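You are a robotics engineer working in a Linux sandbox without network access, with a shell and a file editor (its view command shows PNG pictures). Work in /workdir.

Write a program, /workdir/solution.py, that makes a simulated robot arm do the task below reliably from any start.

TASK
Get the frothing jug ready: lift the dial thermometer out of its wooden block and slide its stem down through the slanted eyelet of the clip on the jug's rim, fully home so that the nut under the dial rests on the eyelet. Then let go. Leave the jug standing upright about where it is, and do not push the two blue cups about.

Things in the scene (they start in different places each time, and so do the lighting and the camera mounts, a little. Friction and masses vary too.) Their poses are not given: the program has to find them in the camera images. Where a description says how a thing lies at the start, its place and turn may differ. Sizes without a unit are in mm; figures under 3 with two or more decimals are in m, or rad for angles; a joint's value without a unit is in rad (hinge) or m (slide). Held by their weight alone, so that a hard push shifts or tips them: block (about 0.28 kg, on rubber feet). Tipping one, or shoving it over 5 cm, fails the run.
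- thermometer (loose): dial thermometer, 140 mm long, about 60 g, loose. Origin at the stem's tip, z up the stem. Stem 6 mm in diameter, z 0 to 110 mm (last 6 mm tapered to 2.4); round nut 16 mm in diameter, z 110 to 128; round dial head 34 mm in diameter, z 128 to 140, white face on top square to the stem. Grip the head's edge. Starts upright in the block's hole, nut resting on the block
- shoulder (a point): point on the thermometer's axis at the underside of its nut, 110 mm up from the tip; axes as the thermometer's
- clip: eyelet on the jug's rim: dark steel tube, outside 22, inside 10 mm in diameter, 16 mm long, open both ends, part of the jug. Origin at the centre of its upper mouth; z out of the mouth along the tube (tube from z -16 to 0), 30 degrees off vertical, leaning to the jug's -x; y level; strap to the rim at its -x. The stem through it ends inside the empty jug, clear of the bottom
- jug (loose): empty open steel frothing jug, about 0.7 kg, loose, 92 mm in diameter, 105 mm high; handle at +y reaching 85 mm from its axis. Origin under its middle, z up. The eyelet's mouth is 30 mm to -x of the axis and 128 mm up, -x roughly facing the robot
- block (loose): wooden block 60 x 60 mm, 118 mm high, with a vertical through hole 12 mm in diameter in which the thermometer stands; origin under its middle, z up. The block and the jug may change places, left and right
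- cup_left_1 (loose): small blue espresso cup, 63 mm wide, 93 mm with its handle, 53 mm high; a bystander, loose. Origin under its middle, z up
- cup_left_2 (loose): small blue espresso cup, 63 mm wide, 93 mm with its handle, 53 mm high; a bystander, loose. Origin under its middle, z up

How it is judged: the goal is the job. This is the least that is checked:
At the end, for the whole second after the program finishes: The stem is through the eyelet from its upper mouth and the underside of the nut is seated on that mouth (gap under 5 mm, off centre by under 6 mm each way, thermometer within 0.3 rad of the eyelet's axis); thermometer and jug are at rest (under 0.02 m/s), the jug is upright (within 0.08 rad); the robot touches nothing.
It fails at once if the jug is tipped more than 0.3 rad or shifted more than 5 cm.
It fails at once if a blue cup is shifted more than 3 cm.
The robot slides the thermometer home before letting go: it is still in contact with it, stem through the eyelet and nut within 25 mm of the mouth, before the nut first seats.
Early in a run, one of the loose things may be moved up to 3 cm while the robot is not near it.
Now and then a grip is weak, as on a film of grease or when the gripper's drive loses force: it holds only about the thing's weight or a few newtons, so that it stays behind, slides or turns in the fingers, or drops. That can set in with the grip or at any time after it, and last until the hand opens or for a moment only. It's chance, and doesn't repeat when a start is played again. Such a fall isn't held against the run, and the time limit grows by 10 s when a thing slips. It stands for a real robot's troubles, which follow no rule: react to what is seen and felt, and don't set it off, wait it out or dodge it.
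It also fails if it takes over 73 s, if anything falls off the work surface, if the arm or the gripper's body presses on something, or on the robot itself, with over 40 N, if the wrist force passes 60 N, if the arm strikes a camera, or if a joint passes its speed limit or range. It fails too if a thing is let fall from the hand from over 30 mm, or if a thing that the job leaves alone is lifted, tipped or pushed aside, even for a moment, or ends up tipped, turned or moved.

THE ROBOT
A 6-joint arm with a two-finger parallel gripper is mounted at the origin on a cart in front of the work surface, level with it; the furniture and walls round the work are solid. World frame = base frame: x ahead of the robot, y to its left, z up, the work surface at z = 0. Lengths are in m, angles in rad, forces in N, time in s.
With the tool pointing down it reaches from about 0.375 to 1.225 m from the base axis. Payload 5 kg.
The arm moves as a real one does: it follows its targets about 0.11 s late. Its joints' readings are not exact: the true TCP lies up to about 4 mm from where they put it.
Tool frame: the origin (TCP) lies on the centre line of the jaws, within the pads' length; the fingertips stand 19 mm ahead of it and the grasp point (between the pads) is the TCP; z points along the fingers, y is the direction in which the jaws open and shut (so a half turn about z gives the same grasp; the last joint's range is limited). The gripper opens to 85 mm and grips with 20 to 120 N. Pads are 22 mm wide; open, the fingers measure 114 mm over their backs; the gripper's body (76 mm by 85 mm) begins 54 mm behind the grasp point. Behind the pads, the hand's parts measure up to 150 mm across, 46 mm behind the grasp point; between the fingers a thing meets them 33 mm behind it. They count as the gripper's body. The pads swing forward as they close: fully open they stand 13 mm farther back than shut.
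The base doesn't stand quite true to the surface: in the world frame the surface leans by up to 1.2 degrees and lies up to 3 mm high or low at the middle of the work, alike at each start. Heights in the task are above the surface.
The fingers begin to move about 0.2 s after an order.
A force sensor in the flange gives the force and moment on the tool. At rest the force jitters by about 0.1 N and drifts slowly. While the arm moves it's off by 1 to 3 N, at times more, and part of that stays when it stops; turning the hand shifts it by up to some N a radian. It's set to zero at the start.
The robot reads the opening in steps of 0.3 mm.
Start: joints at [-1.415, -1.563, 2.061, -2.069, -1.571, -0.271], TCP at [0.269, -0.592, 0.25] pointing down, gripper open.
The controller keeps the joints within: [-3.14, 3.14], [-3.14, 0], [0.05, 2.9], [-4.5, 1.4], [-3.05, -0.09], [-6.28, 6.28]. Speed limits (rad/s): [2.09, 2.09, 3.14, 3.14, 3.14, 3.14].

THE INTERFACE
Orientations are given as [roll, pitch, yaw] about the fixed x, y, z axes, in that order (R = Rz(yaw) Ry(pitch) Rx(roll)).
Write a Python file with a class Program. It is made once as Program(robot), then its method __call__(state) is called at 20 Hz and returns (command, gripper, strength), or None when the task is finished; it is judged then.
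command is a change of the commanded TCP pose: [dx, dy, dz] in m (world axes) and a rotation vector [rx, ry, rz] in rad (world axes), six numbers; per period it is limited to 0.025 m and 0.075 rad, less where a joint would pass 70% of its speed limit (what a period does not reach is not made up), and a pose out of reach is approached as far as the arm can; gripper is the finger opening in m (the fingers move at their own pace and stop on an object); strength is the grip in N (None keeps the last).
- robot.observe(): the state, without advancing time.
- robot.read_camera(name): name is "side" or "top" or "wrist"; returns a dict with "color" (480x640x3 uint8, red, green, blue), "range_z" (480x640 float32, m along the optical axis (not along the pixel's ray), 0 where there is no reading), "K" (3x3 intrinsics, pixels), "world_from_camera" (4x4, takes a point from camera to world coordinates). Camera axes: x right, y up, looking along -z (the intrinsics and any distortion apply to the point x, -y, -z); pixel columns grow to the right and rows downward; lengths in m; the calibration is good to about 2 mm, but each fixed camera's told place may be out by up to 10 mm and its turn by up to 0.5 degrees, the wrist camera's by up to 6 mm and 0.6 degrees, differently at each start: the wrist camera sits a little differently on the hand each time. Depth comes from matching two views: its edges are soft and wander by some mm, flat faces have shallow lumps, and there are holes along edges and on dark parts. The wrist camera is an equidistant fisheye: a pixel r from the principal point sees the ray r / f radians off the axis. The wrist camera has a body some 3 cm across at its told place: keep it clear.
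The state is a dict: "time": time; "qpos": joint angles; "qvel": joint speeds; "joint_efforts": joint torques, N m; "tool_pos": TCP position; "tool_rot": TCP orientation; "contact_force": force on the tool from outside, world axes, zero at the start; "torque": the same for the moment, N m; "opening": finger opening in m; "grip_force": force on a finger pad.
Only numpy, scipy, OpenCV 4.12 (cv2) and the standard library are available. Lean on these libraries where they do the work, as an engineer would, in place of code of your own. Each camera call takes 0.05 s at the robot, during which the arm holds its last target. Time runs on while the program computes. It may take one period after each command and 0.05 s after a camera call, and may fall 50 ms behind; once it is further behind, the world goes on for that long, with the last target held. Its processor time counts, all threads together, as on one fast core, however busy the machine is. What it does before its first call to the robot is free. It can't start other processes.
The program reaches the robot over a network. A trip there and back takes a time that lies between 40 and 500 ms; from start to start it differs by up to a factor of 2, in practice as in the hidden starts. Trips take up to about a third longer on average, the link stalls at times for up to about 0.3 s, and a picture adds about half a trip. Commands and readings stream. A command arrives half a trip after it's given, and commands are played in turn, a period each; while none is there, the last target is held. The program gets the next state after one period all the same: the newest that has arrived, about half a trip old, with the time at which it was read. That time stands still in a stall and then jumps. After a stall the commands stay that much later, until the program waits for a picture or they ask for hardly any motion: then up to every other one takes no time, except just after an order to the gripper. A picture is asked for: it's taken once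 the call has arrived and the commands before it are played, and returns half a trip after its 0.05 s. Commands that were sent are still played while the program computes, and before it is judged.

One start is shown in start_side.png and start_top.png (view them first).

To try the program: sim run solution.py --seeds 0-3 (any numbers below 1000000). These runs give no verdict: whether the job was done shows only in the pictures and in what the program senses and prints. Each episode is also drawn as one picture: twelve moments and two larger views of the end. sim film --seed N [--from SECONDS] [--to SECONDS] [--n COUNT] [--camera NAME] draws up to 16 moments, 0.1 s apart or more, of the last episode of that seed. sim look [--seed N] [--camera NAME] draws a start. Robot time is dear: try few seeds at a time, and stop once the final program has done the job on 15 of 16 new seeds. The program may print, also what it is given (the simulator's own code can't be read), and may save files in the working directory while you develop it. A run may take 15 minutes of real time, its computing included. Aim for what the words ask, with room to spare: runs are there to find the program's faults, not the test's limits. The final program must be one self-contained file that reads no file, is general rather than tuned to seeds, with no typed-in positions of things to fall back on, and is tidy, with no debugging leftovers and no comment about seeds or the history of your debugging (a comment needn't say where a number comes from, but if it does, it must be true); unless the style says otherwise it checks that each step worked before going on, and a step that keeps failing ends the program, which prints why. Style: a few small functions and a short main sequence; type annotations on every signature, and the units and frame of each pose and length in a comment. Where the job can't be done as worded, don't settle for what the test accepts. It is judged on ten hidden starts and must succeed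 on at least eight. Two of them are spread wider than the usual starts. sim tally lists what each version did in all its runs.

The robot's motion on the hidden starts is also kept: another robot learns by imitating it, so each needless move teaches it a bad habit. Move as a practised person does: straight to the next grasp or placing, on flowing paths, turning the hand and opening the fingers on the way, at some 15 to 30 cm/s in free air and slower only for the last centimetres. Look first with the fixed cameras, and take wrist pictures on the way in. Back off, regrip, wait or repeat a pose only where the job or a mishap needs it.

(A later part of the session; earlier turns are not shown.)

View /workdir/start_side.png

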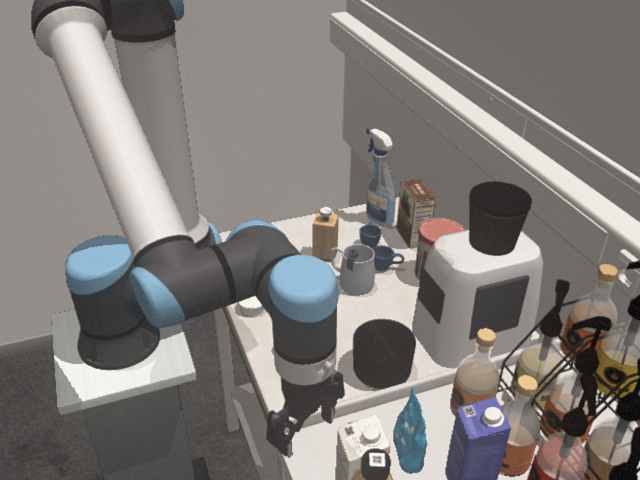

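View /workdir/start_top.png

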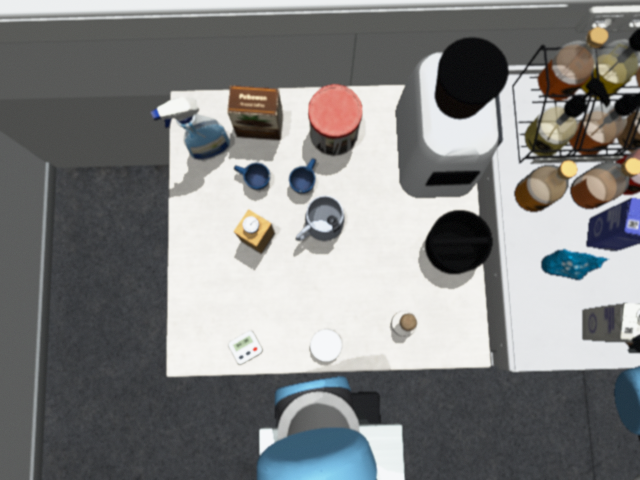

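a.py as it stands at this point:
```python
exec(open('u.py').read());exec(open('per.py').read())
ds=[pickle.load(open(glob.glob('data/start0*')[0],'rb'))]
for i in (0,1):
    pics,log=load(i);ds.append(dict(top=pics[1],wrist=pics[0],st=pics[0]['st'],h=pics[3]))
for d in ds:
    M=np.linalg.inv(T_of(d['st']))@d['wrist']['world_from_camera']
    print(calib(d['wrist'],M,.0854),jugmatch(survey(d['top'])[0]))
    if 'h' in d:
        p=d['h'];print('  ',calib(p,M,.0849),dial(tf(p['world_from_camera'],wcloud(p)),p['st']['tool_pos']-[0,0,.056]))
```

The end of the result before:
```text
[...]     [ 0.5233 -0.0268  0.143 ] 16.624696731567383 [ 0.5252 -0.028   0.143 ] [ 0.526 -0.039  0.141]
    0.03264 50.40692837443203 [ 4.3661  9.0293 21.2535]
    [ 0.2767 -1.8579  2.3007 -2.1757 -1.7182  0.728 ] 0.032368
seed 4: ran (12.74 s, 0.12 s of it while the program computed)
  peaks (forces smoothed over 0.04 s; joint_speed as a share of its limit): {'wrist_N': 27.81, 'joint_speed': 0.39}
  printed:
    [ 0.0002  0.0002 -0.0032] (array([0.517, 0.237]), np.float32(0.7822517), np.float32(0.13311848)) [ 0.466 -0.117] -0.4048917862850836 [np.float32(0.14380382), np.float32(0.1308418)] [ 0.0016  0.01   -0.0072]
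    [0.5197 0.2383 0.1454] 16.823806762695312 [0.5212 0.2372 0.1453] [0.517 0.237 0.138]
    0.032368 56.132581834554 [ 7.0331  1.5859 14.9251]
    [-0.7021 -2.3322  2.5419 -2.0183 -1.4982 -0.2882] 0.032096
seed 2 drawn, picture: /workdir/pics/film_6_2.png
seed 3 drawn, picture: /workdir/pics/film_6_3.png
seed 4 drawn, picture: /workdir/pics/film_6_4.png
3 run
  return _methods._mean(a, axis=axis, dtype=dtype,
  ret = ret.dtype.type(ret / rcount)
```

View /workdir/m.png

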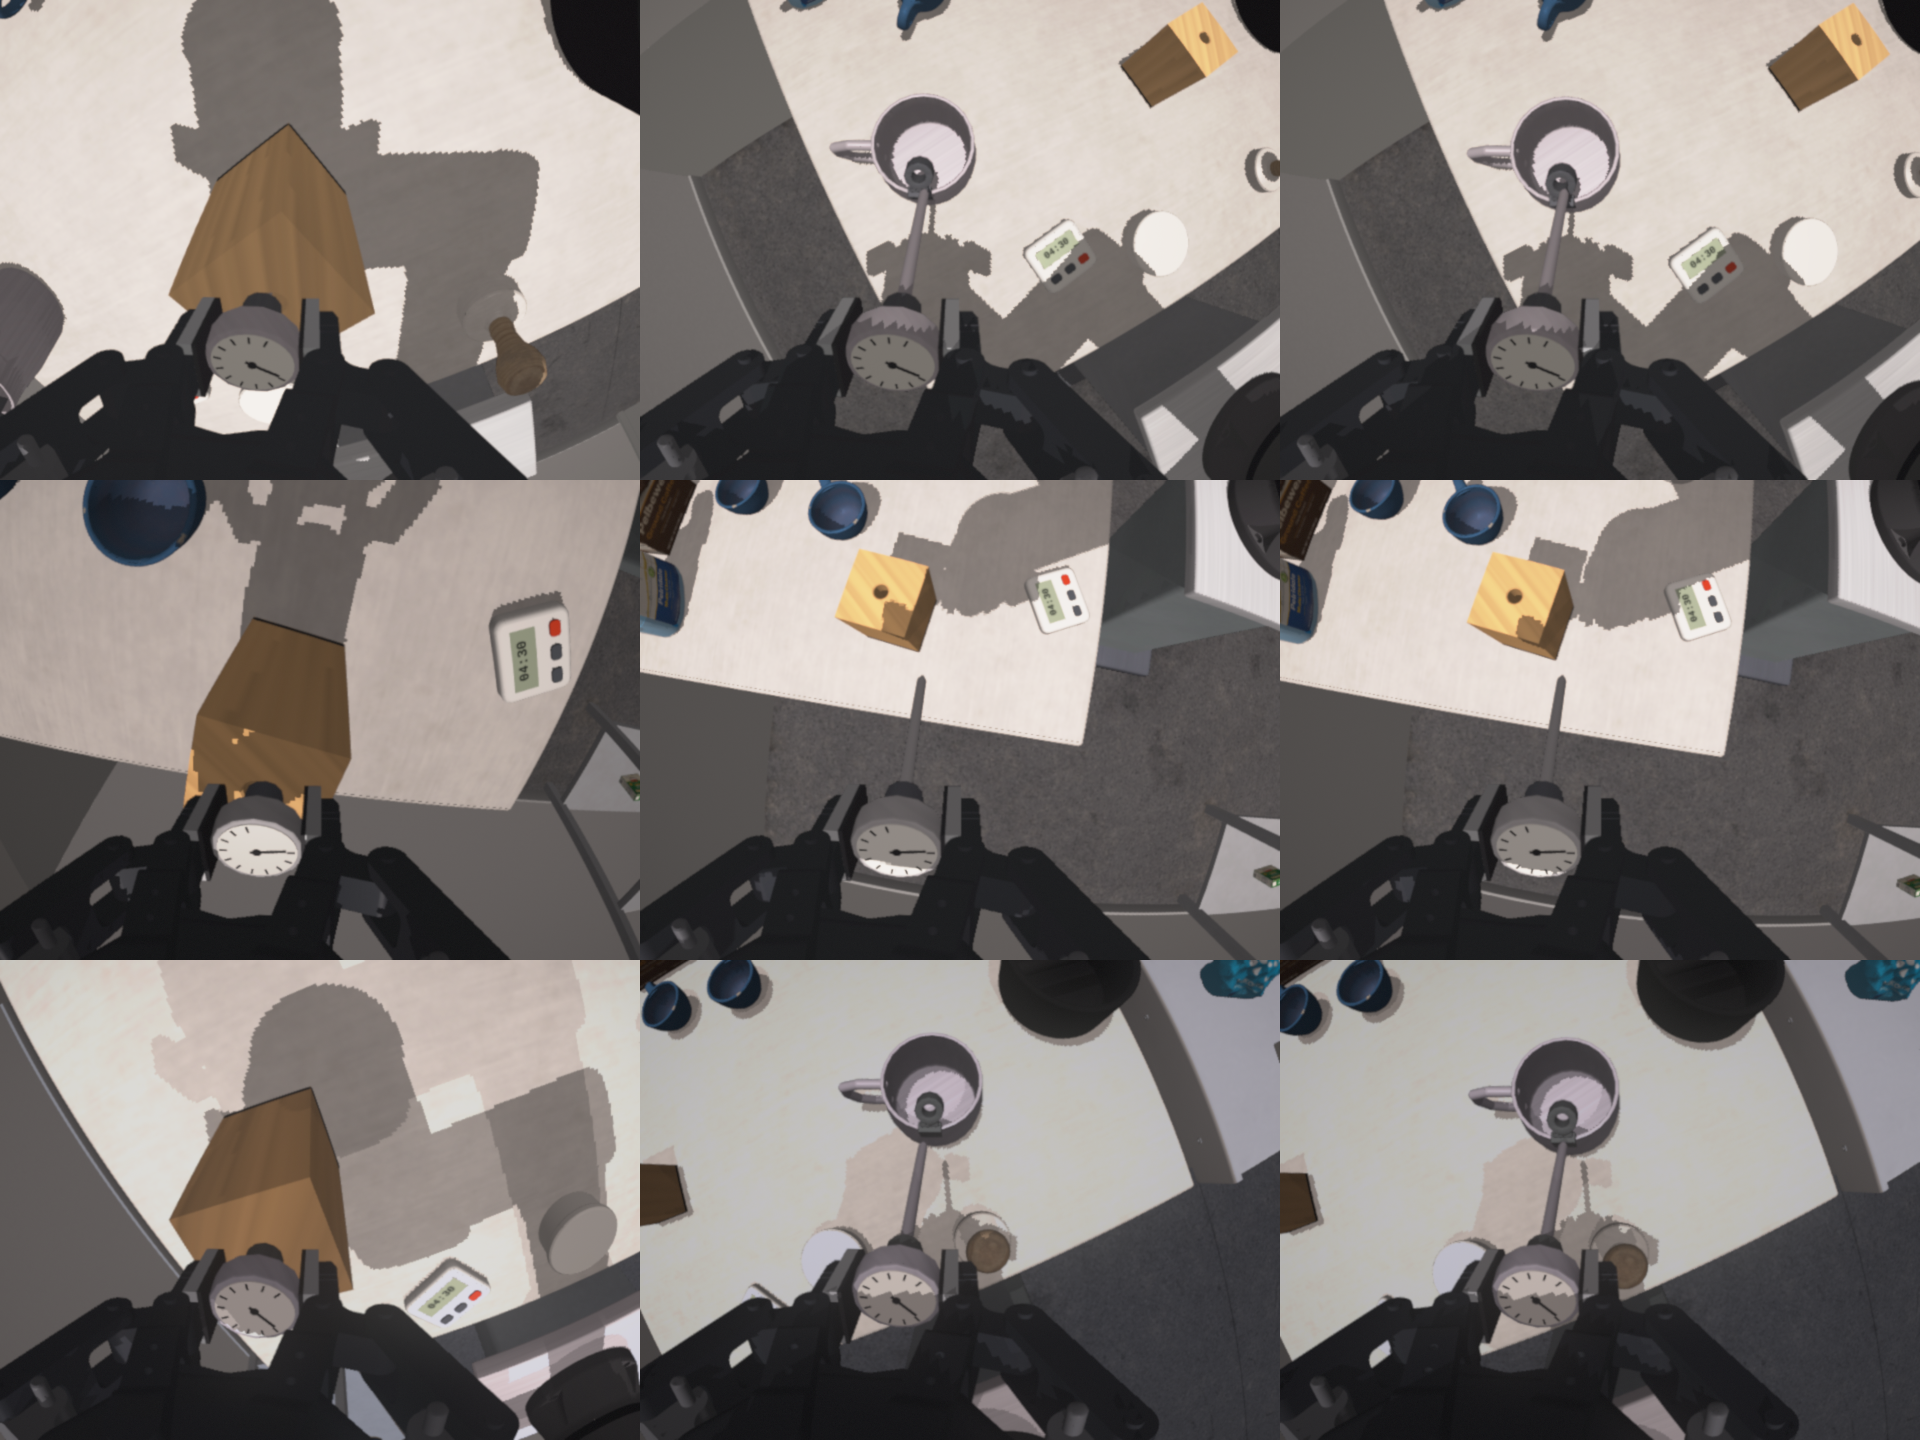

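```bash
cd /workdir; cat > a.py <<'E'
exec(open('u.py').read());exec(open('per.py').read())
rows=[];o=[]
for i in (2,3,4):
    pics,log=load(i);M=np.linalg.inv(T_of(pics[0]['st']))@pics[0]['world_from_camera'];off=calib(pics[0],M,.0854)[0];M[:3,3]-=off;print(off)
    tg=pics[3]['st']['time']
    if i<4:
      for st,p in log:
        if tg-1.5<st['time']<tg+.6: print('%.2f'%st['time'],st['tool_pos'],p,T_of(st)[:3,:3].T@st['contact_force'],'%.4f %.1f'%(st['opening'],st['grip_force']))
    P=tf(M,wcloud(pics[3]));P=P[abs(P[:,1])<.03]
    Q=tf(M,wcloud(pics[4]));Q=Q[abs(Q[:,1])<.03]
    rows.append(np.hstack([scat(P,0,2,[-.06,-.06],c=(P[:,1]+.03)/.06),scat(Q,0,2,[-.06,-.02],.2,c=(Q[:,1]+.03)/.06),scat(Q[Q[:,2]<.15],1,2,[-.1,-.02],.2)]))
    H,pl=survey(pics[1]);im=cv2.applyColorMap((np.clip((H+.02)/.2,0,1)*255).astype('u1'),cv2.COLORMAP_TURBO);im[H<-.5]=0;o.append(im[::-1,::-1])
cv2.imwrite('m2.png',cv2.resize(np.hstack(o),None,fx=2.3,fy=2.3,interpolation=0))
cv2.imwrite('m.png',np.vstack(rows[:2]))
E
python3 a.py
```

View /workdir/m.png

View /workdir/m2.png

```text
[-0.0003  0.0004 -0.0099]
5.10 [ 0.5252 -0.0354  0.1859] [ 0.5235 -0.0276  0.153 ] [-0.9517  1.3344 -0.5793] 0.0650 0.0
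5.15 [ 0.5249 -0.0338  0.1812] [ 0.5234 -0.0271  0.1479] [-1.1264  0.2571 -0.3673] 0.0650 0.0
5.20 [ 0.5245 -0.0322  0.1757] [ 0.5234 -0.0269  0.1437] [-1.4582  0.8187  0.1492] 0.0650 0.0
5.25 [ 0.5242 -0.0308  0.17  ] [ 0.5233 -0.0268  0.1406] [-0.6195  1.2222 -0.6111] 0.0650 0.0
5.30 [ 0.5239 -0.0295  0.1641] [ 0.5233 -0.0267  0.1387] [-0.7664  0.0967  0.7197] 0.0650 0.0
5.34 [ 0.5237 -0.0287  0.1593] [ 0.5233 -0.0267  0.138 ] [-1.6672  0.3481  0.2125] 0.0650 0.0
5.39 [ 0.5236 -0.0279  0.1538] [ 0.5233 -0.0267  0.138 ] [-1.4223  0.0898 -0.1556] 0.0650 0.0
5.44 [ 0.5234 -0.0274  0.1489] [ 0.5233 -0.0267  0.138 ] [-1.3038  0.1673 -0.3318] 0.0650 0.0
5.50 [ 0.5233 -0.027   0.1442] [ 0.5233 -0.0267  0.138 ] [-1.1819  0.5877  1.2146] 0.0650 0.0
5.55 [ 0.5232 -0.0268  0.1412] [ 0.5233 -0.0267  0.138 ] [-0.2285  0.2773  1.232 ] 0.0650 0.0
5.60 [ 0.5232 -0.0267  0.1394] [ 0.5233 -0.0267  0.138 ] [-1.0661  0.311   0.5818] 0.0650 0.0
5.65 [ 0.5232 -0.0267  0.1385] [ 0.5233 -0.0267  0.138 ] [-0.9064 -0.0872  0.1458] 0.0650 0.0
5.69 [ 0.5232 -0.0267  0.1382] [ 0.5233 -0.0267  0.138 ] [-1.3651  0.2504  0.3626] 0.0650 0.0
5.75 [ 0.5233 -0.0267  0.1381] [ 0.5233 -0.0267  0.138 ] [-1.1055 -0.1079 -0.1353] 0.0645 0.0
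5.79 [ 0.5233 -0.0267  0.138 ] [ 0.5233 -0.0267  0.138 ] [-1.3955  0.0954  0.0781] 0.0593 0.0
5.85 [ 0.5233 -0.0267  0.138 ] [ 0.5233 -0.0267  0.138 ] [-1.0426 -0.1887  0.2949] 0.0506 0.0
5.90 [ 0.5233 -0.0267  0.138 ] [ 0.5233 -0.0267  0.138 ] [-2.0515 -1.4099 -1.582 ] 0.0432 1.0
5.95 [ 0.524  -0.0266  0.1386] [ 0.5233 -0.0267  0.138 ] [ -6.5601 -14.2445 -27.2799] 0.0356 13.8
6.00 [ 0.525  -0.0268  0.1394] [ 0.5233 -0.0267  0.138 ] [ -5.2832  -9.6841 -19.8306] 0.0326 50.1
6.05 [ 0.5249 -0.0268  0.1394] [ 0.5233 -0.0267  0.138 ] [ -5.3426 -10.143  -20.6275] 0.0326 50.4
6.10 [ 0.5249 -0.0268  0.1394] [ 0.5233 -0.0267  0.138 ] [ -5.2019 -10.0842 -20.3232] 0.0326 50.4
6.15 [ 0.5249 -0.0268  0.1394] [ 0.5233 -0.0267  0.138 ] [ -5.2948 -10.4404 -20.0013] 0.0326 50.4
6.19 [ 0.5249 -0.0268  0.1394] [ 0.5233 -0.0267  0.138 ] [ -5.0551 -10.6126 -20.6292] 0.0326 50.4
6.24 [ 0.5249 -0.0268  0.1394] [ 0.5233 -0.0267  0.138 ] [ -5.3132 -10.0629 -20.5623] 0.0326 50.4
6.64 [ 0.5249 -0.0268  0.1394] [ 0.5233 -0.0267  0.1391] [ -5.4986 -10.0746 -20.2142] 0.0326 50.4
6.70 [ 0.5249 -0.0268  0.1394] [ 0.5233 -0.0268  0.1422] [ -5.4067 -10.1677 -20.6173] 0.0326 50.4
6.75 [ 0.5249 -0.0268  0.1394] [ 0.5233 -0.0268  0.1474] [ -5.2189 -10.6136 -20.203 ] 0.0326 50.4
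6.80 [ 0.5249 -0.0268  0.1394] [ 0.5233 -0.0268  0.1544] [ -5.1813  -9.8029 -20.4825] 0.0326 50.4
6.85 [ 0.5249 -0.0268  0.1395] [ 0.5233 -0.0269  0.163 ] [ -4.8744  -9.628  -18.175 ] 0.0324 50.2
6.90 [ 0.5246 -0.0268  0.1399] [ 0.5233 -0.0269  0.173 ] [-2.4347 -6.1357 -8.9382] 0.0324 49.4
6.95 [ 0.5238 -0.0268  0.1411] [ 0.5232 -0.027   0.1841] [-1.0694 -0.8086  3.4954] 0.0324 49.6
6.99 [ 0.5232 -0.0267  0.1434] [ 0.5232 -0.0271  0.1959] [ 0.5138 -0.307   3.5469] 0.0324 49.7
7.05 [ 0.5231 -0.0267  0.1489] [ 0.5232 -0.0271  0.208 ] [ 0.0524 -0.69    2.3273] 0.0324 49.7
7.10 [ 0.5231 -0.0268  0.1553] [ 0.5231 -0.0272  0.2202] [ 0.0116 -0.9161  3.0321] 0.0324 49.7
7.15 [ 0.5231 -0.0268  0.1633] [ 0.5231 -0.0273  0.232 ] [ 1.     -0.9683  4.066 ] 0.0324 49.7
[-0.0051  0.0009 -0.0074]
6.13 [0.4914 0.262  0.1908] [0.4865 0.2642 0.1648] [ 1.145   0.4971 -0.3315] 0.0650 0.0
6.18 [0.4903 0.2625 0.1857] [0.4859 0.2645 0.1591] [-0.0781  0.5662 -0.1749] 0.0650 0.0
6.23 [0.4892 0.263  0.1801] [0.4855 0.2647 0.1538] [ 1.136   0.4579 -0.2857] 0.0650 0.0
6.28 [0.4881 0.2635 0.1742] [0.4852 0.2649 0.1493] [1.3897 0.7526 0.0571] 0.0650 0.0
6.33 [0.4872 0.2639 0.1683] [0.4851 0.265  0.1456] [0.5586 0.2667 0.5165] 0.0650 0.0
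6.38 [0.4864 0.2642 0.1625] [0.4851 0.2651 0.1428] [0.6714 0.9193 0.9335] 0.0650 0.0
6.43 [0.4859 0.2645 0.1572] [0.4851 0.2651 0.1412] [1.1112 0.1072 0.3185] 0.0650 0.0
6.48 [0.4855 0.2647 0.1524] [0.4851 0.2651 0.1406] [ 0.2284  0.1168 -0.0631] 0.0650 0.0
6.53 [0.4852 0.2649 0.1482] [0.4851 0.2651 0.1406] [ 1.7504 -1.0594  0.1402] 0.0650 0.0
6.58 [0.4851 0.265  0.145 ] [0.4851 0.2651 0.1406] [ 1.5996 -0.0156  0.8518] 0.0650 0.0
6.63 [0.485  0.265  0.1428] [0.4851 0.2651 0.1406] [1.2394 1.152  0.6988] 0.0650 0.0
6.68 [0.485  0.265  0.1415] [0.4851 0.2651 0.1406] [0.8999 0.6857 0.9741] 0.0650 0.0
6.73 [0.485  0.2651 0.1409] [0.4851 0.2651 0.1406] [1.0633 0.1552 0.2327] 0.0650 0.0
6.78 [0.485  0.2651 0.1407] [0.4851 0.2651 0.1406] [1.3975 0.31   0.1287] 0.0650 0.0
6.83 [0.4851 0.2651 0.1406] [0.4851 0.2651 0.1406] [ 0.7727  0.2711 -0.0387] 0.0626 0.0
6.88 [0.4851 0.2651 0.1406] [0.4851 0.2651 0.1406] [1.0389 0.0787 0.1388] 0.0555 0.0
6.92 [0.4851 0.2651 0.1406] [0.4851 0.2651 0.1406] [ 0.5315 -0.1469 -0.151 ] 0.0495 0.0
6.98 [0.4851 0.2651 0.1406] [0.4851 0.2651 0.1406] [-0.3112  1.1012 -8.6589] 0.0405 4.6
7.03 [0.4855 0.2652 0.1412] [0.4851 0.2651 0.1406] [ -5.2712  22.3351 -47.3112] 0.0335 32.7
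7.08 [0.4859 0.2652 0.1417] [0.4851 0.2651 0.1406] [ -2.5246  14.0429 -30.8695] 0.0326 54.4
7.13 [0.4859 0.2652 0.1417] [0.4851 0.2651 0.1406] [ -1.8453  14.176  -30.449 ] 0.0326 54.4
7.18 [0.4859 0.2652 0.1417] [0.4851 0.2651 0.1406] [ -2.1161  14.203  -30.422 ] 0.0326 54.3
7.23 [0.4858 0.2652 0.1417] [0.4851 0.2651 0.1406] [ -1.6744  13.9511 -30.3797] 0.0326 54.3
7.28 [0.4858 0.2651 0.1417] [0.4851 0.2651 0.1406] [ -1.9814  14.2578 -29.979 ] 0.0326 54.3
7.33 [0.4858 0.2652 0.1417] [0.4851 0.2651 0.1406] [ -2.0382  13.8059 -29.8636] 0.0326 54.3
7.38 [0.4858 0.2652 0.1417] [0.4851 0.2651 0.1406] [ -1.8352  13.6011 -30.0975] 0.0326 54.3
7.67 [0.4858 0.2652 0.1417] [0.4851 0.2651 0.1417] [ -1.802   13.9317 -30.2613] 0.0326 54.3
7.72 [0.4858 0.2652 0.1417] [0.4851 0.265  0.1448] [ -2.1542  13.6699 -29.9032] 0.0326 54.3
7.78 [0.4858 0.2652 0.1417] [0.485 0.265 0.15 ] [ -2.0808  13.5251 -29.9746] 0.0326 54.3
7.83 [0.4858 0.2651 0.1418] [0.4849 0.2649 0.157 ] [ -1.1443  11.6826 -23.6635] 0.0326 53.4
7.87 [0.4856 0.2651 0.1423] [0.4848 0.2647 0.1656] [ 0.6162  6.0611 -8.3824] 0.0324 50.7
7.92 [0.485  0.265  0.1442] [0.4847 0.2646 0.1756] [1.5421 0.9936 2.1678] 0.0324 49.5
7.97 [0.4848 0.2649 0.148 ] [0.4846 0.2644 0.1866] [1.5228 1.072  1.8783] 0.0324 49.5
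8.03 [0.4847 0.2648 0.1538] [0.4844 0.2643 0.1984] [1.3348 0.7179 1.8035] 0.0324 49.5
8.07 [0.4846 0.2647 0.1613] [0.4843 0.2641 0.2106] [0.4948 1.3216 1.0313] 0.0324 49.5
8.12 [0.4846 0.2646 0.1704] [0.4842 0.2639 0.2227] [ 0.656  -0.2431  0.6881] 0.0324 49.5
8.18 [0.4846 0.2645 0.1806] [0.484  0.2638 0.2345] [1.9088 0.6767 1.5821] 0.0324 49.5
8.22 [0.4846 0.2644 0.1899] [0.4839 0.2636 0.2456] [1.8843 1.2782 1.7719] 0.0324 49.5
[ 0.0002  0.0002 -0.0032]
```

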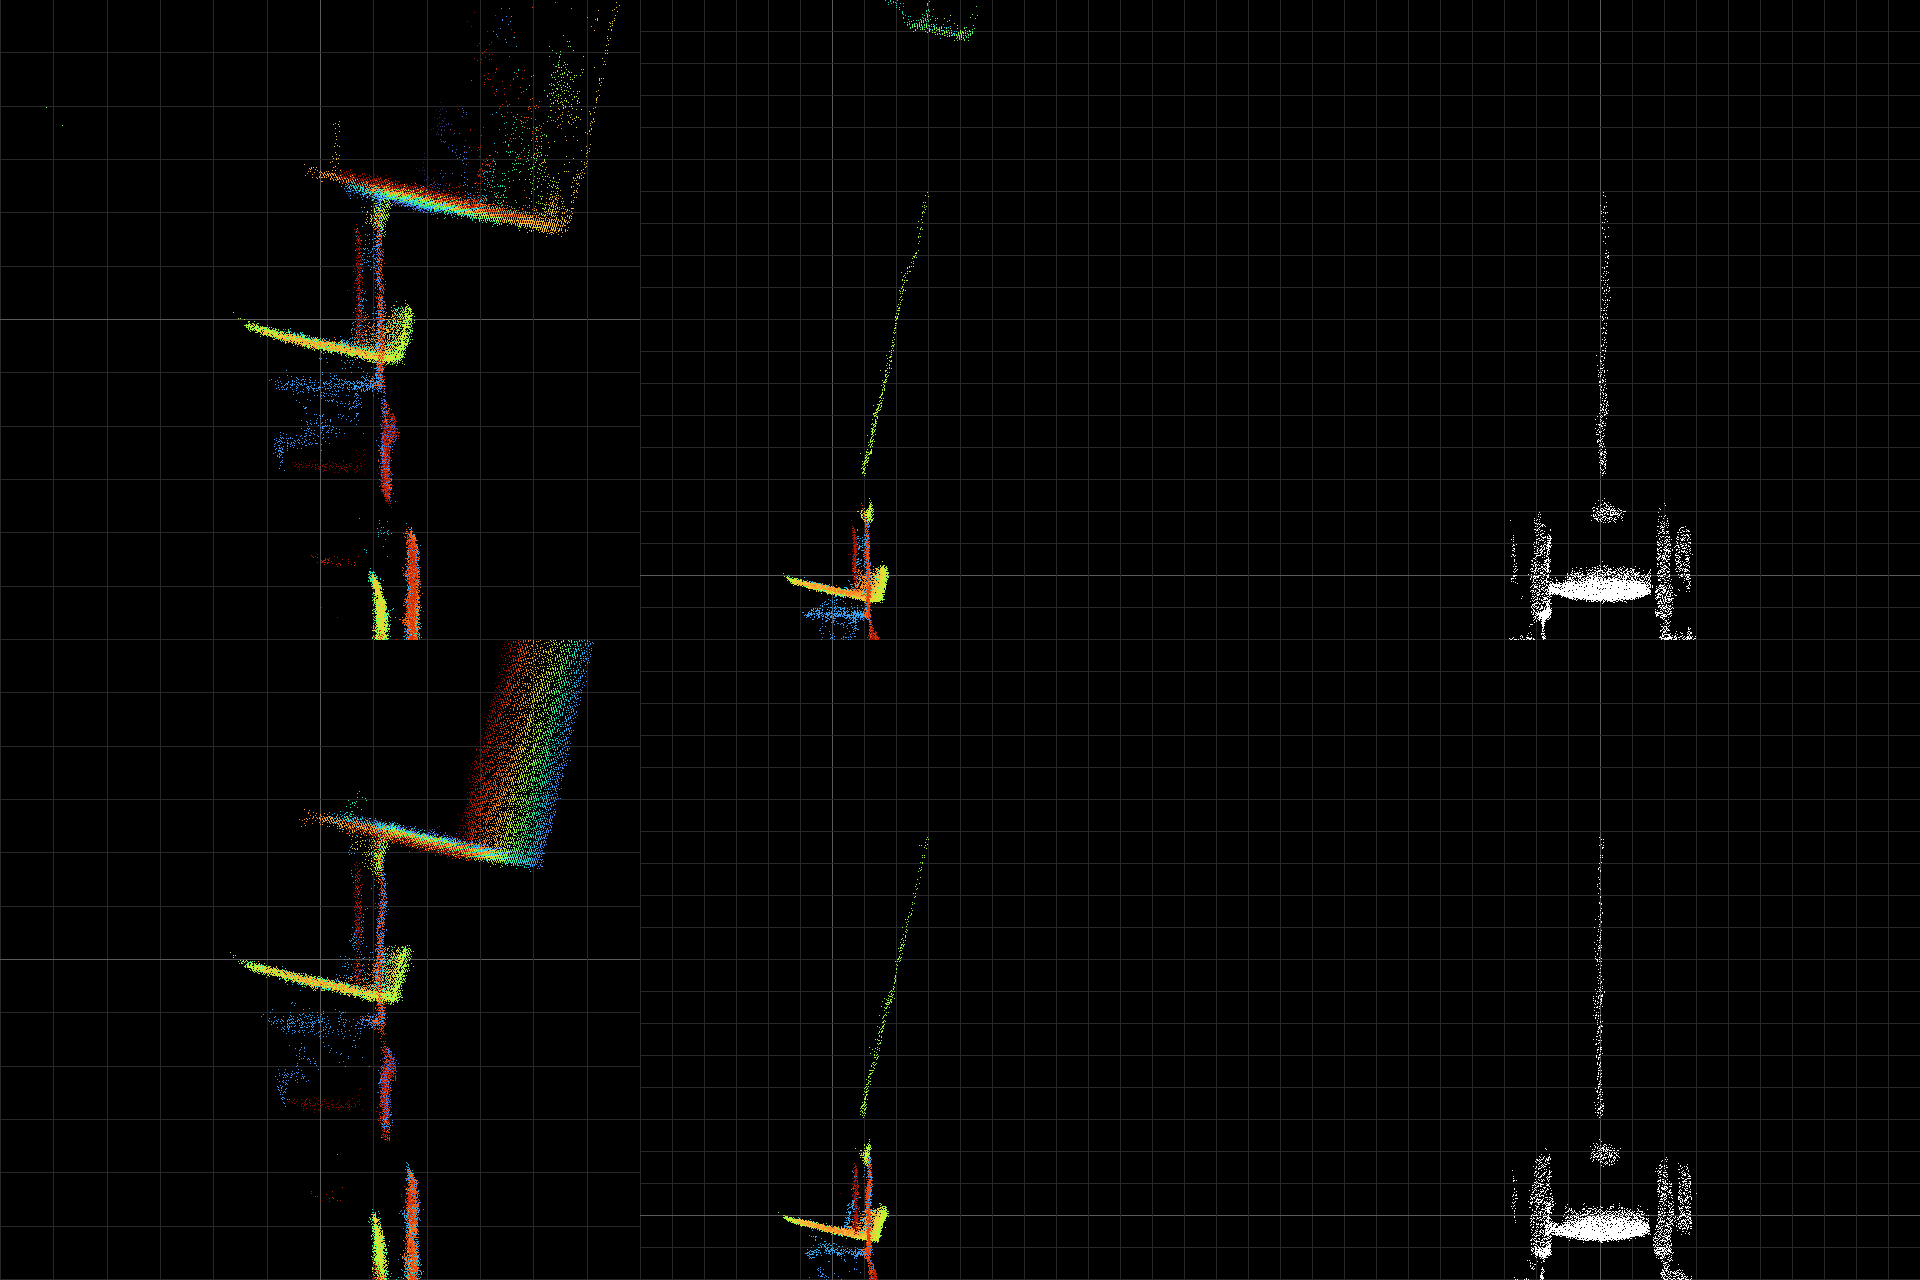

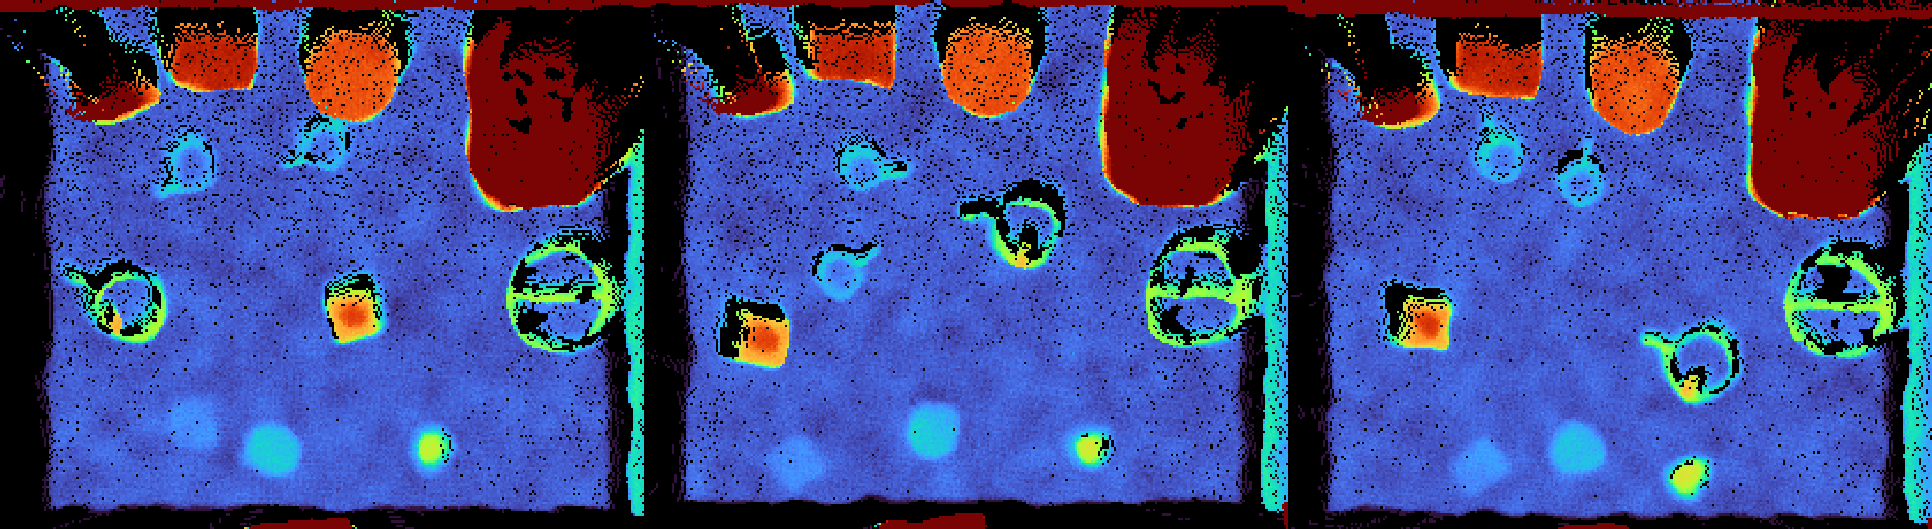

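```bash
cd /workdir; cat > a.py <<'E'
exec(open('u.py').read());exec(open('per.py').read())
def jm(H):
    r=np.hypot(*np.mgrid[-25:26,-25:26])*CELL
    def fr(r0,r1,m):
        k=((r>=r0)&(r<=r1)).astype('f4');k/=k.sum()
        return cv2.filter2D(m.astype('f4'),-1,k)
    hi=cv2.dilate(((H>.06)&(H<.14)).astype('u1'),np.ones((3,3)))
    F=[fr(.037,.043,hi)**2,(1-fr(0,.018,H>.06))**2,(1-fr(.056,.075,H>.06))**6,(1-fr(0,.05,H>.14))**8]
    S=cv2.GaussianBlur(np.prod(F,0),(0,0),1)
    ij=np.unravel_index(S.argmax(),N);S2=S.copy();S2[max(ij[0]-15,0):ij[0]+15,max(ij[1]-15,0):ij[1]+15]=0
    c=LO+np.array(ij)*CELL
    xy=np.argwhere((H>.04)&(H<.125))*CELL+LO-c;r=np.hypot(*xy.T);hd=xy[(r>.052)&(r<.085)&(xy[:,1]>0)]
    xy=np.argwhere((H>.108)&(H<.15))*CELL+LO-c;r=np.hypot(*xy.T);cl=xy[(r<.05)&(xy[:,0]<0)]
    return c,len(hd),np.median(np.arctan2(hd[:,1],hd[:,0]))-np.pi/2,len(cl),np.arctan2(*-np.median(cl,0)[::-1]),S.max(),S2.max(),np.array([f[ij] for f in F])
for c in [pickle.load(open(glob.glob('data/start0*')[0],'rb'))['top']]+[load(i)[0][1] for i in range(5)]: print(*jm(survey(c)[0]))
E
python3 a.py
cat > b.py <<'E'
exec(open('u.py').read());exec(open('per.py').read())
rows=[]
for i,k in ((2,4),(4,4),(4,5)):
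    pics,log=load(i);p=pics[k];P=tf(p['world_from_camera'],wcloud(p));j=jugmatch(survey(pics[1])[0]);c=np.r_[j[0],.1];R=Rot.from_euler('z',j[1]);P=R.inv().apply(P-c);P=P[np.linalg.norm(P,axis=1)<.1];P=P[P[:,2]>-.05]
    f=lambda im:cv2.resize(im[60:220,210:370],None,fx=4,fy=4,interpolation=0)
    rows.append(np.hstack([scat(P,1,0,[-.06,-.06],c=(P[:,2]+.02)/.06),scat(P[abs(P[:,1])<.02],0,2,[-.06,-.06]),f(p['color'][...,::-1])]))
cv2.imwrite('m.png',np.vstack(rows))
E
python3 b.py
```

View /workdir/m.png

```text
[ 0.601 -0.105] 17 -0.05549850524571687 10 0.07393903765794044 0.53956467 0.2233356 [0.6237 0.9636 0.9863 1.    ]
[0.613 0.249] 22 -0.07262325122161517 10 -0.07982998571223743 0.50928587 0.2415678 [0.5884 0.9636 0.9794 1.    ]
[ 0.466 -0.117] 49 -0.4297622790966886 11 -0.46364760900080676 0.34805042 0.18755813 [0.4495 1.     0.8756 1.    ]
[0.538 0.246] 38 -0.4205391278560848 25 -0.7853981633974483 0.6012935 0.27727807 [0.7071 1.     0.9659 1.    ]
[ 0.637 -0.081] 16 -0.2680017173838154 7 -0.2267988480538865 0.45725527 0.26829723 [0.5625 0.9636 0.9863 1.    ]
[ 0.466 -0.117] 49 -0.4297622790966886 11 -0.46364760900080676 0.34805042 0.18755813 [0.4495 1.     0.8756 1.    ]
```

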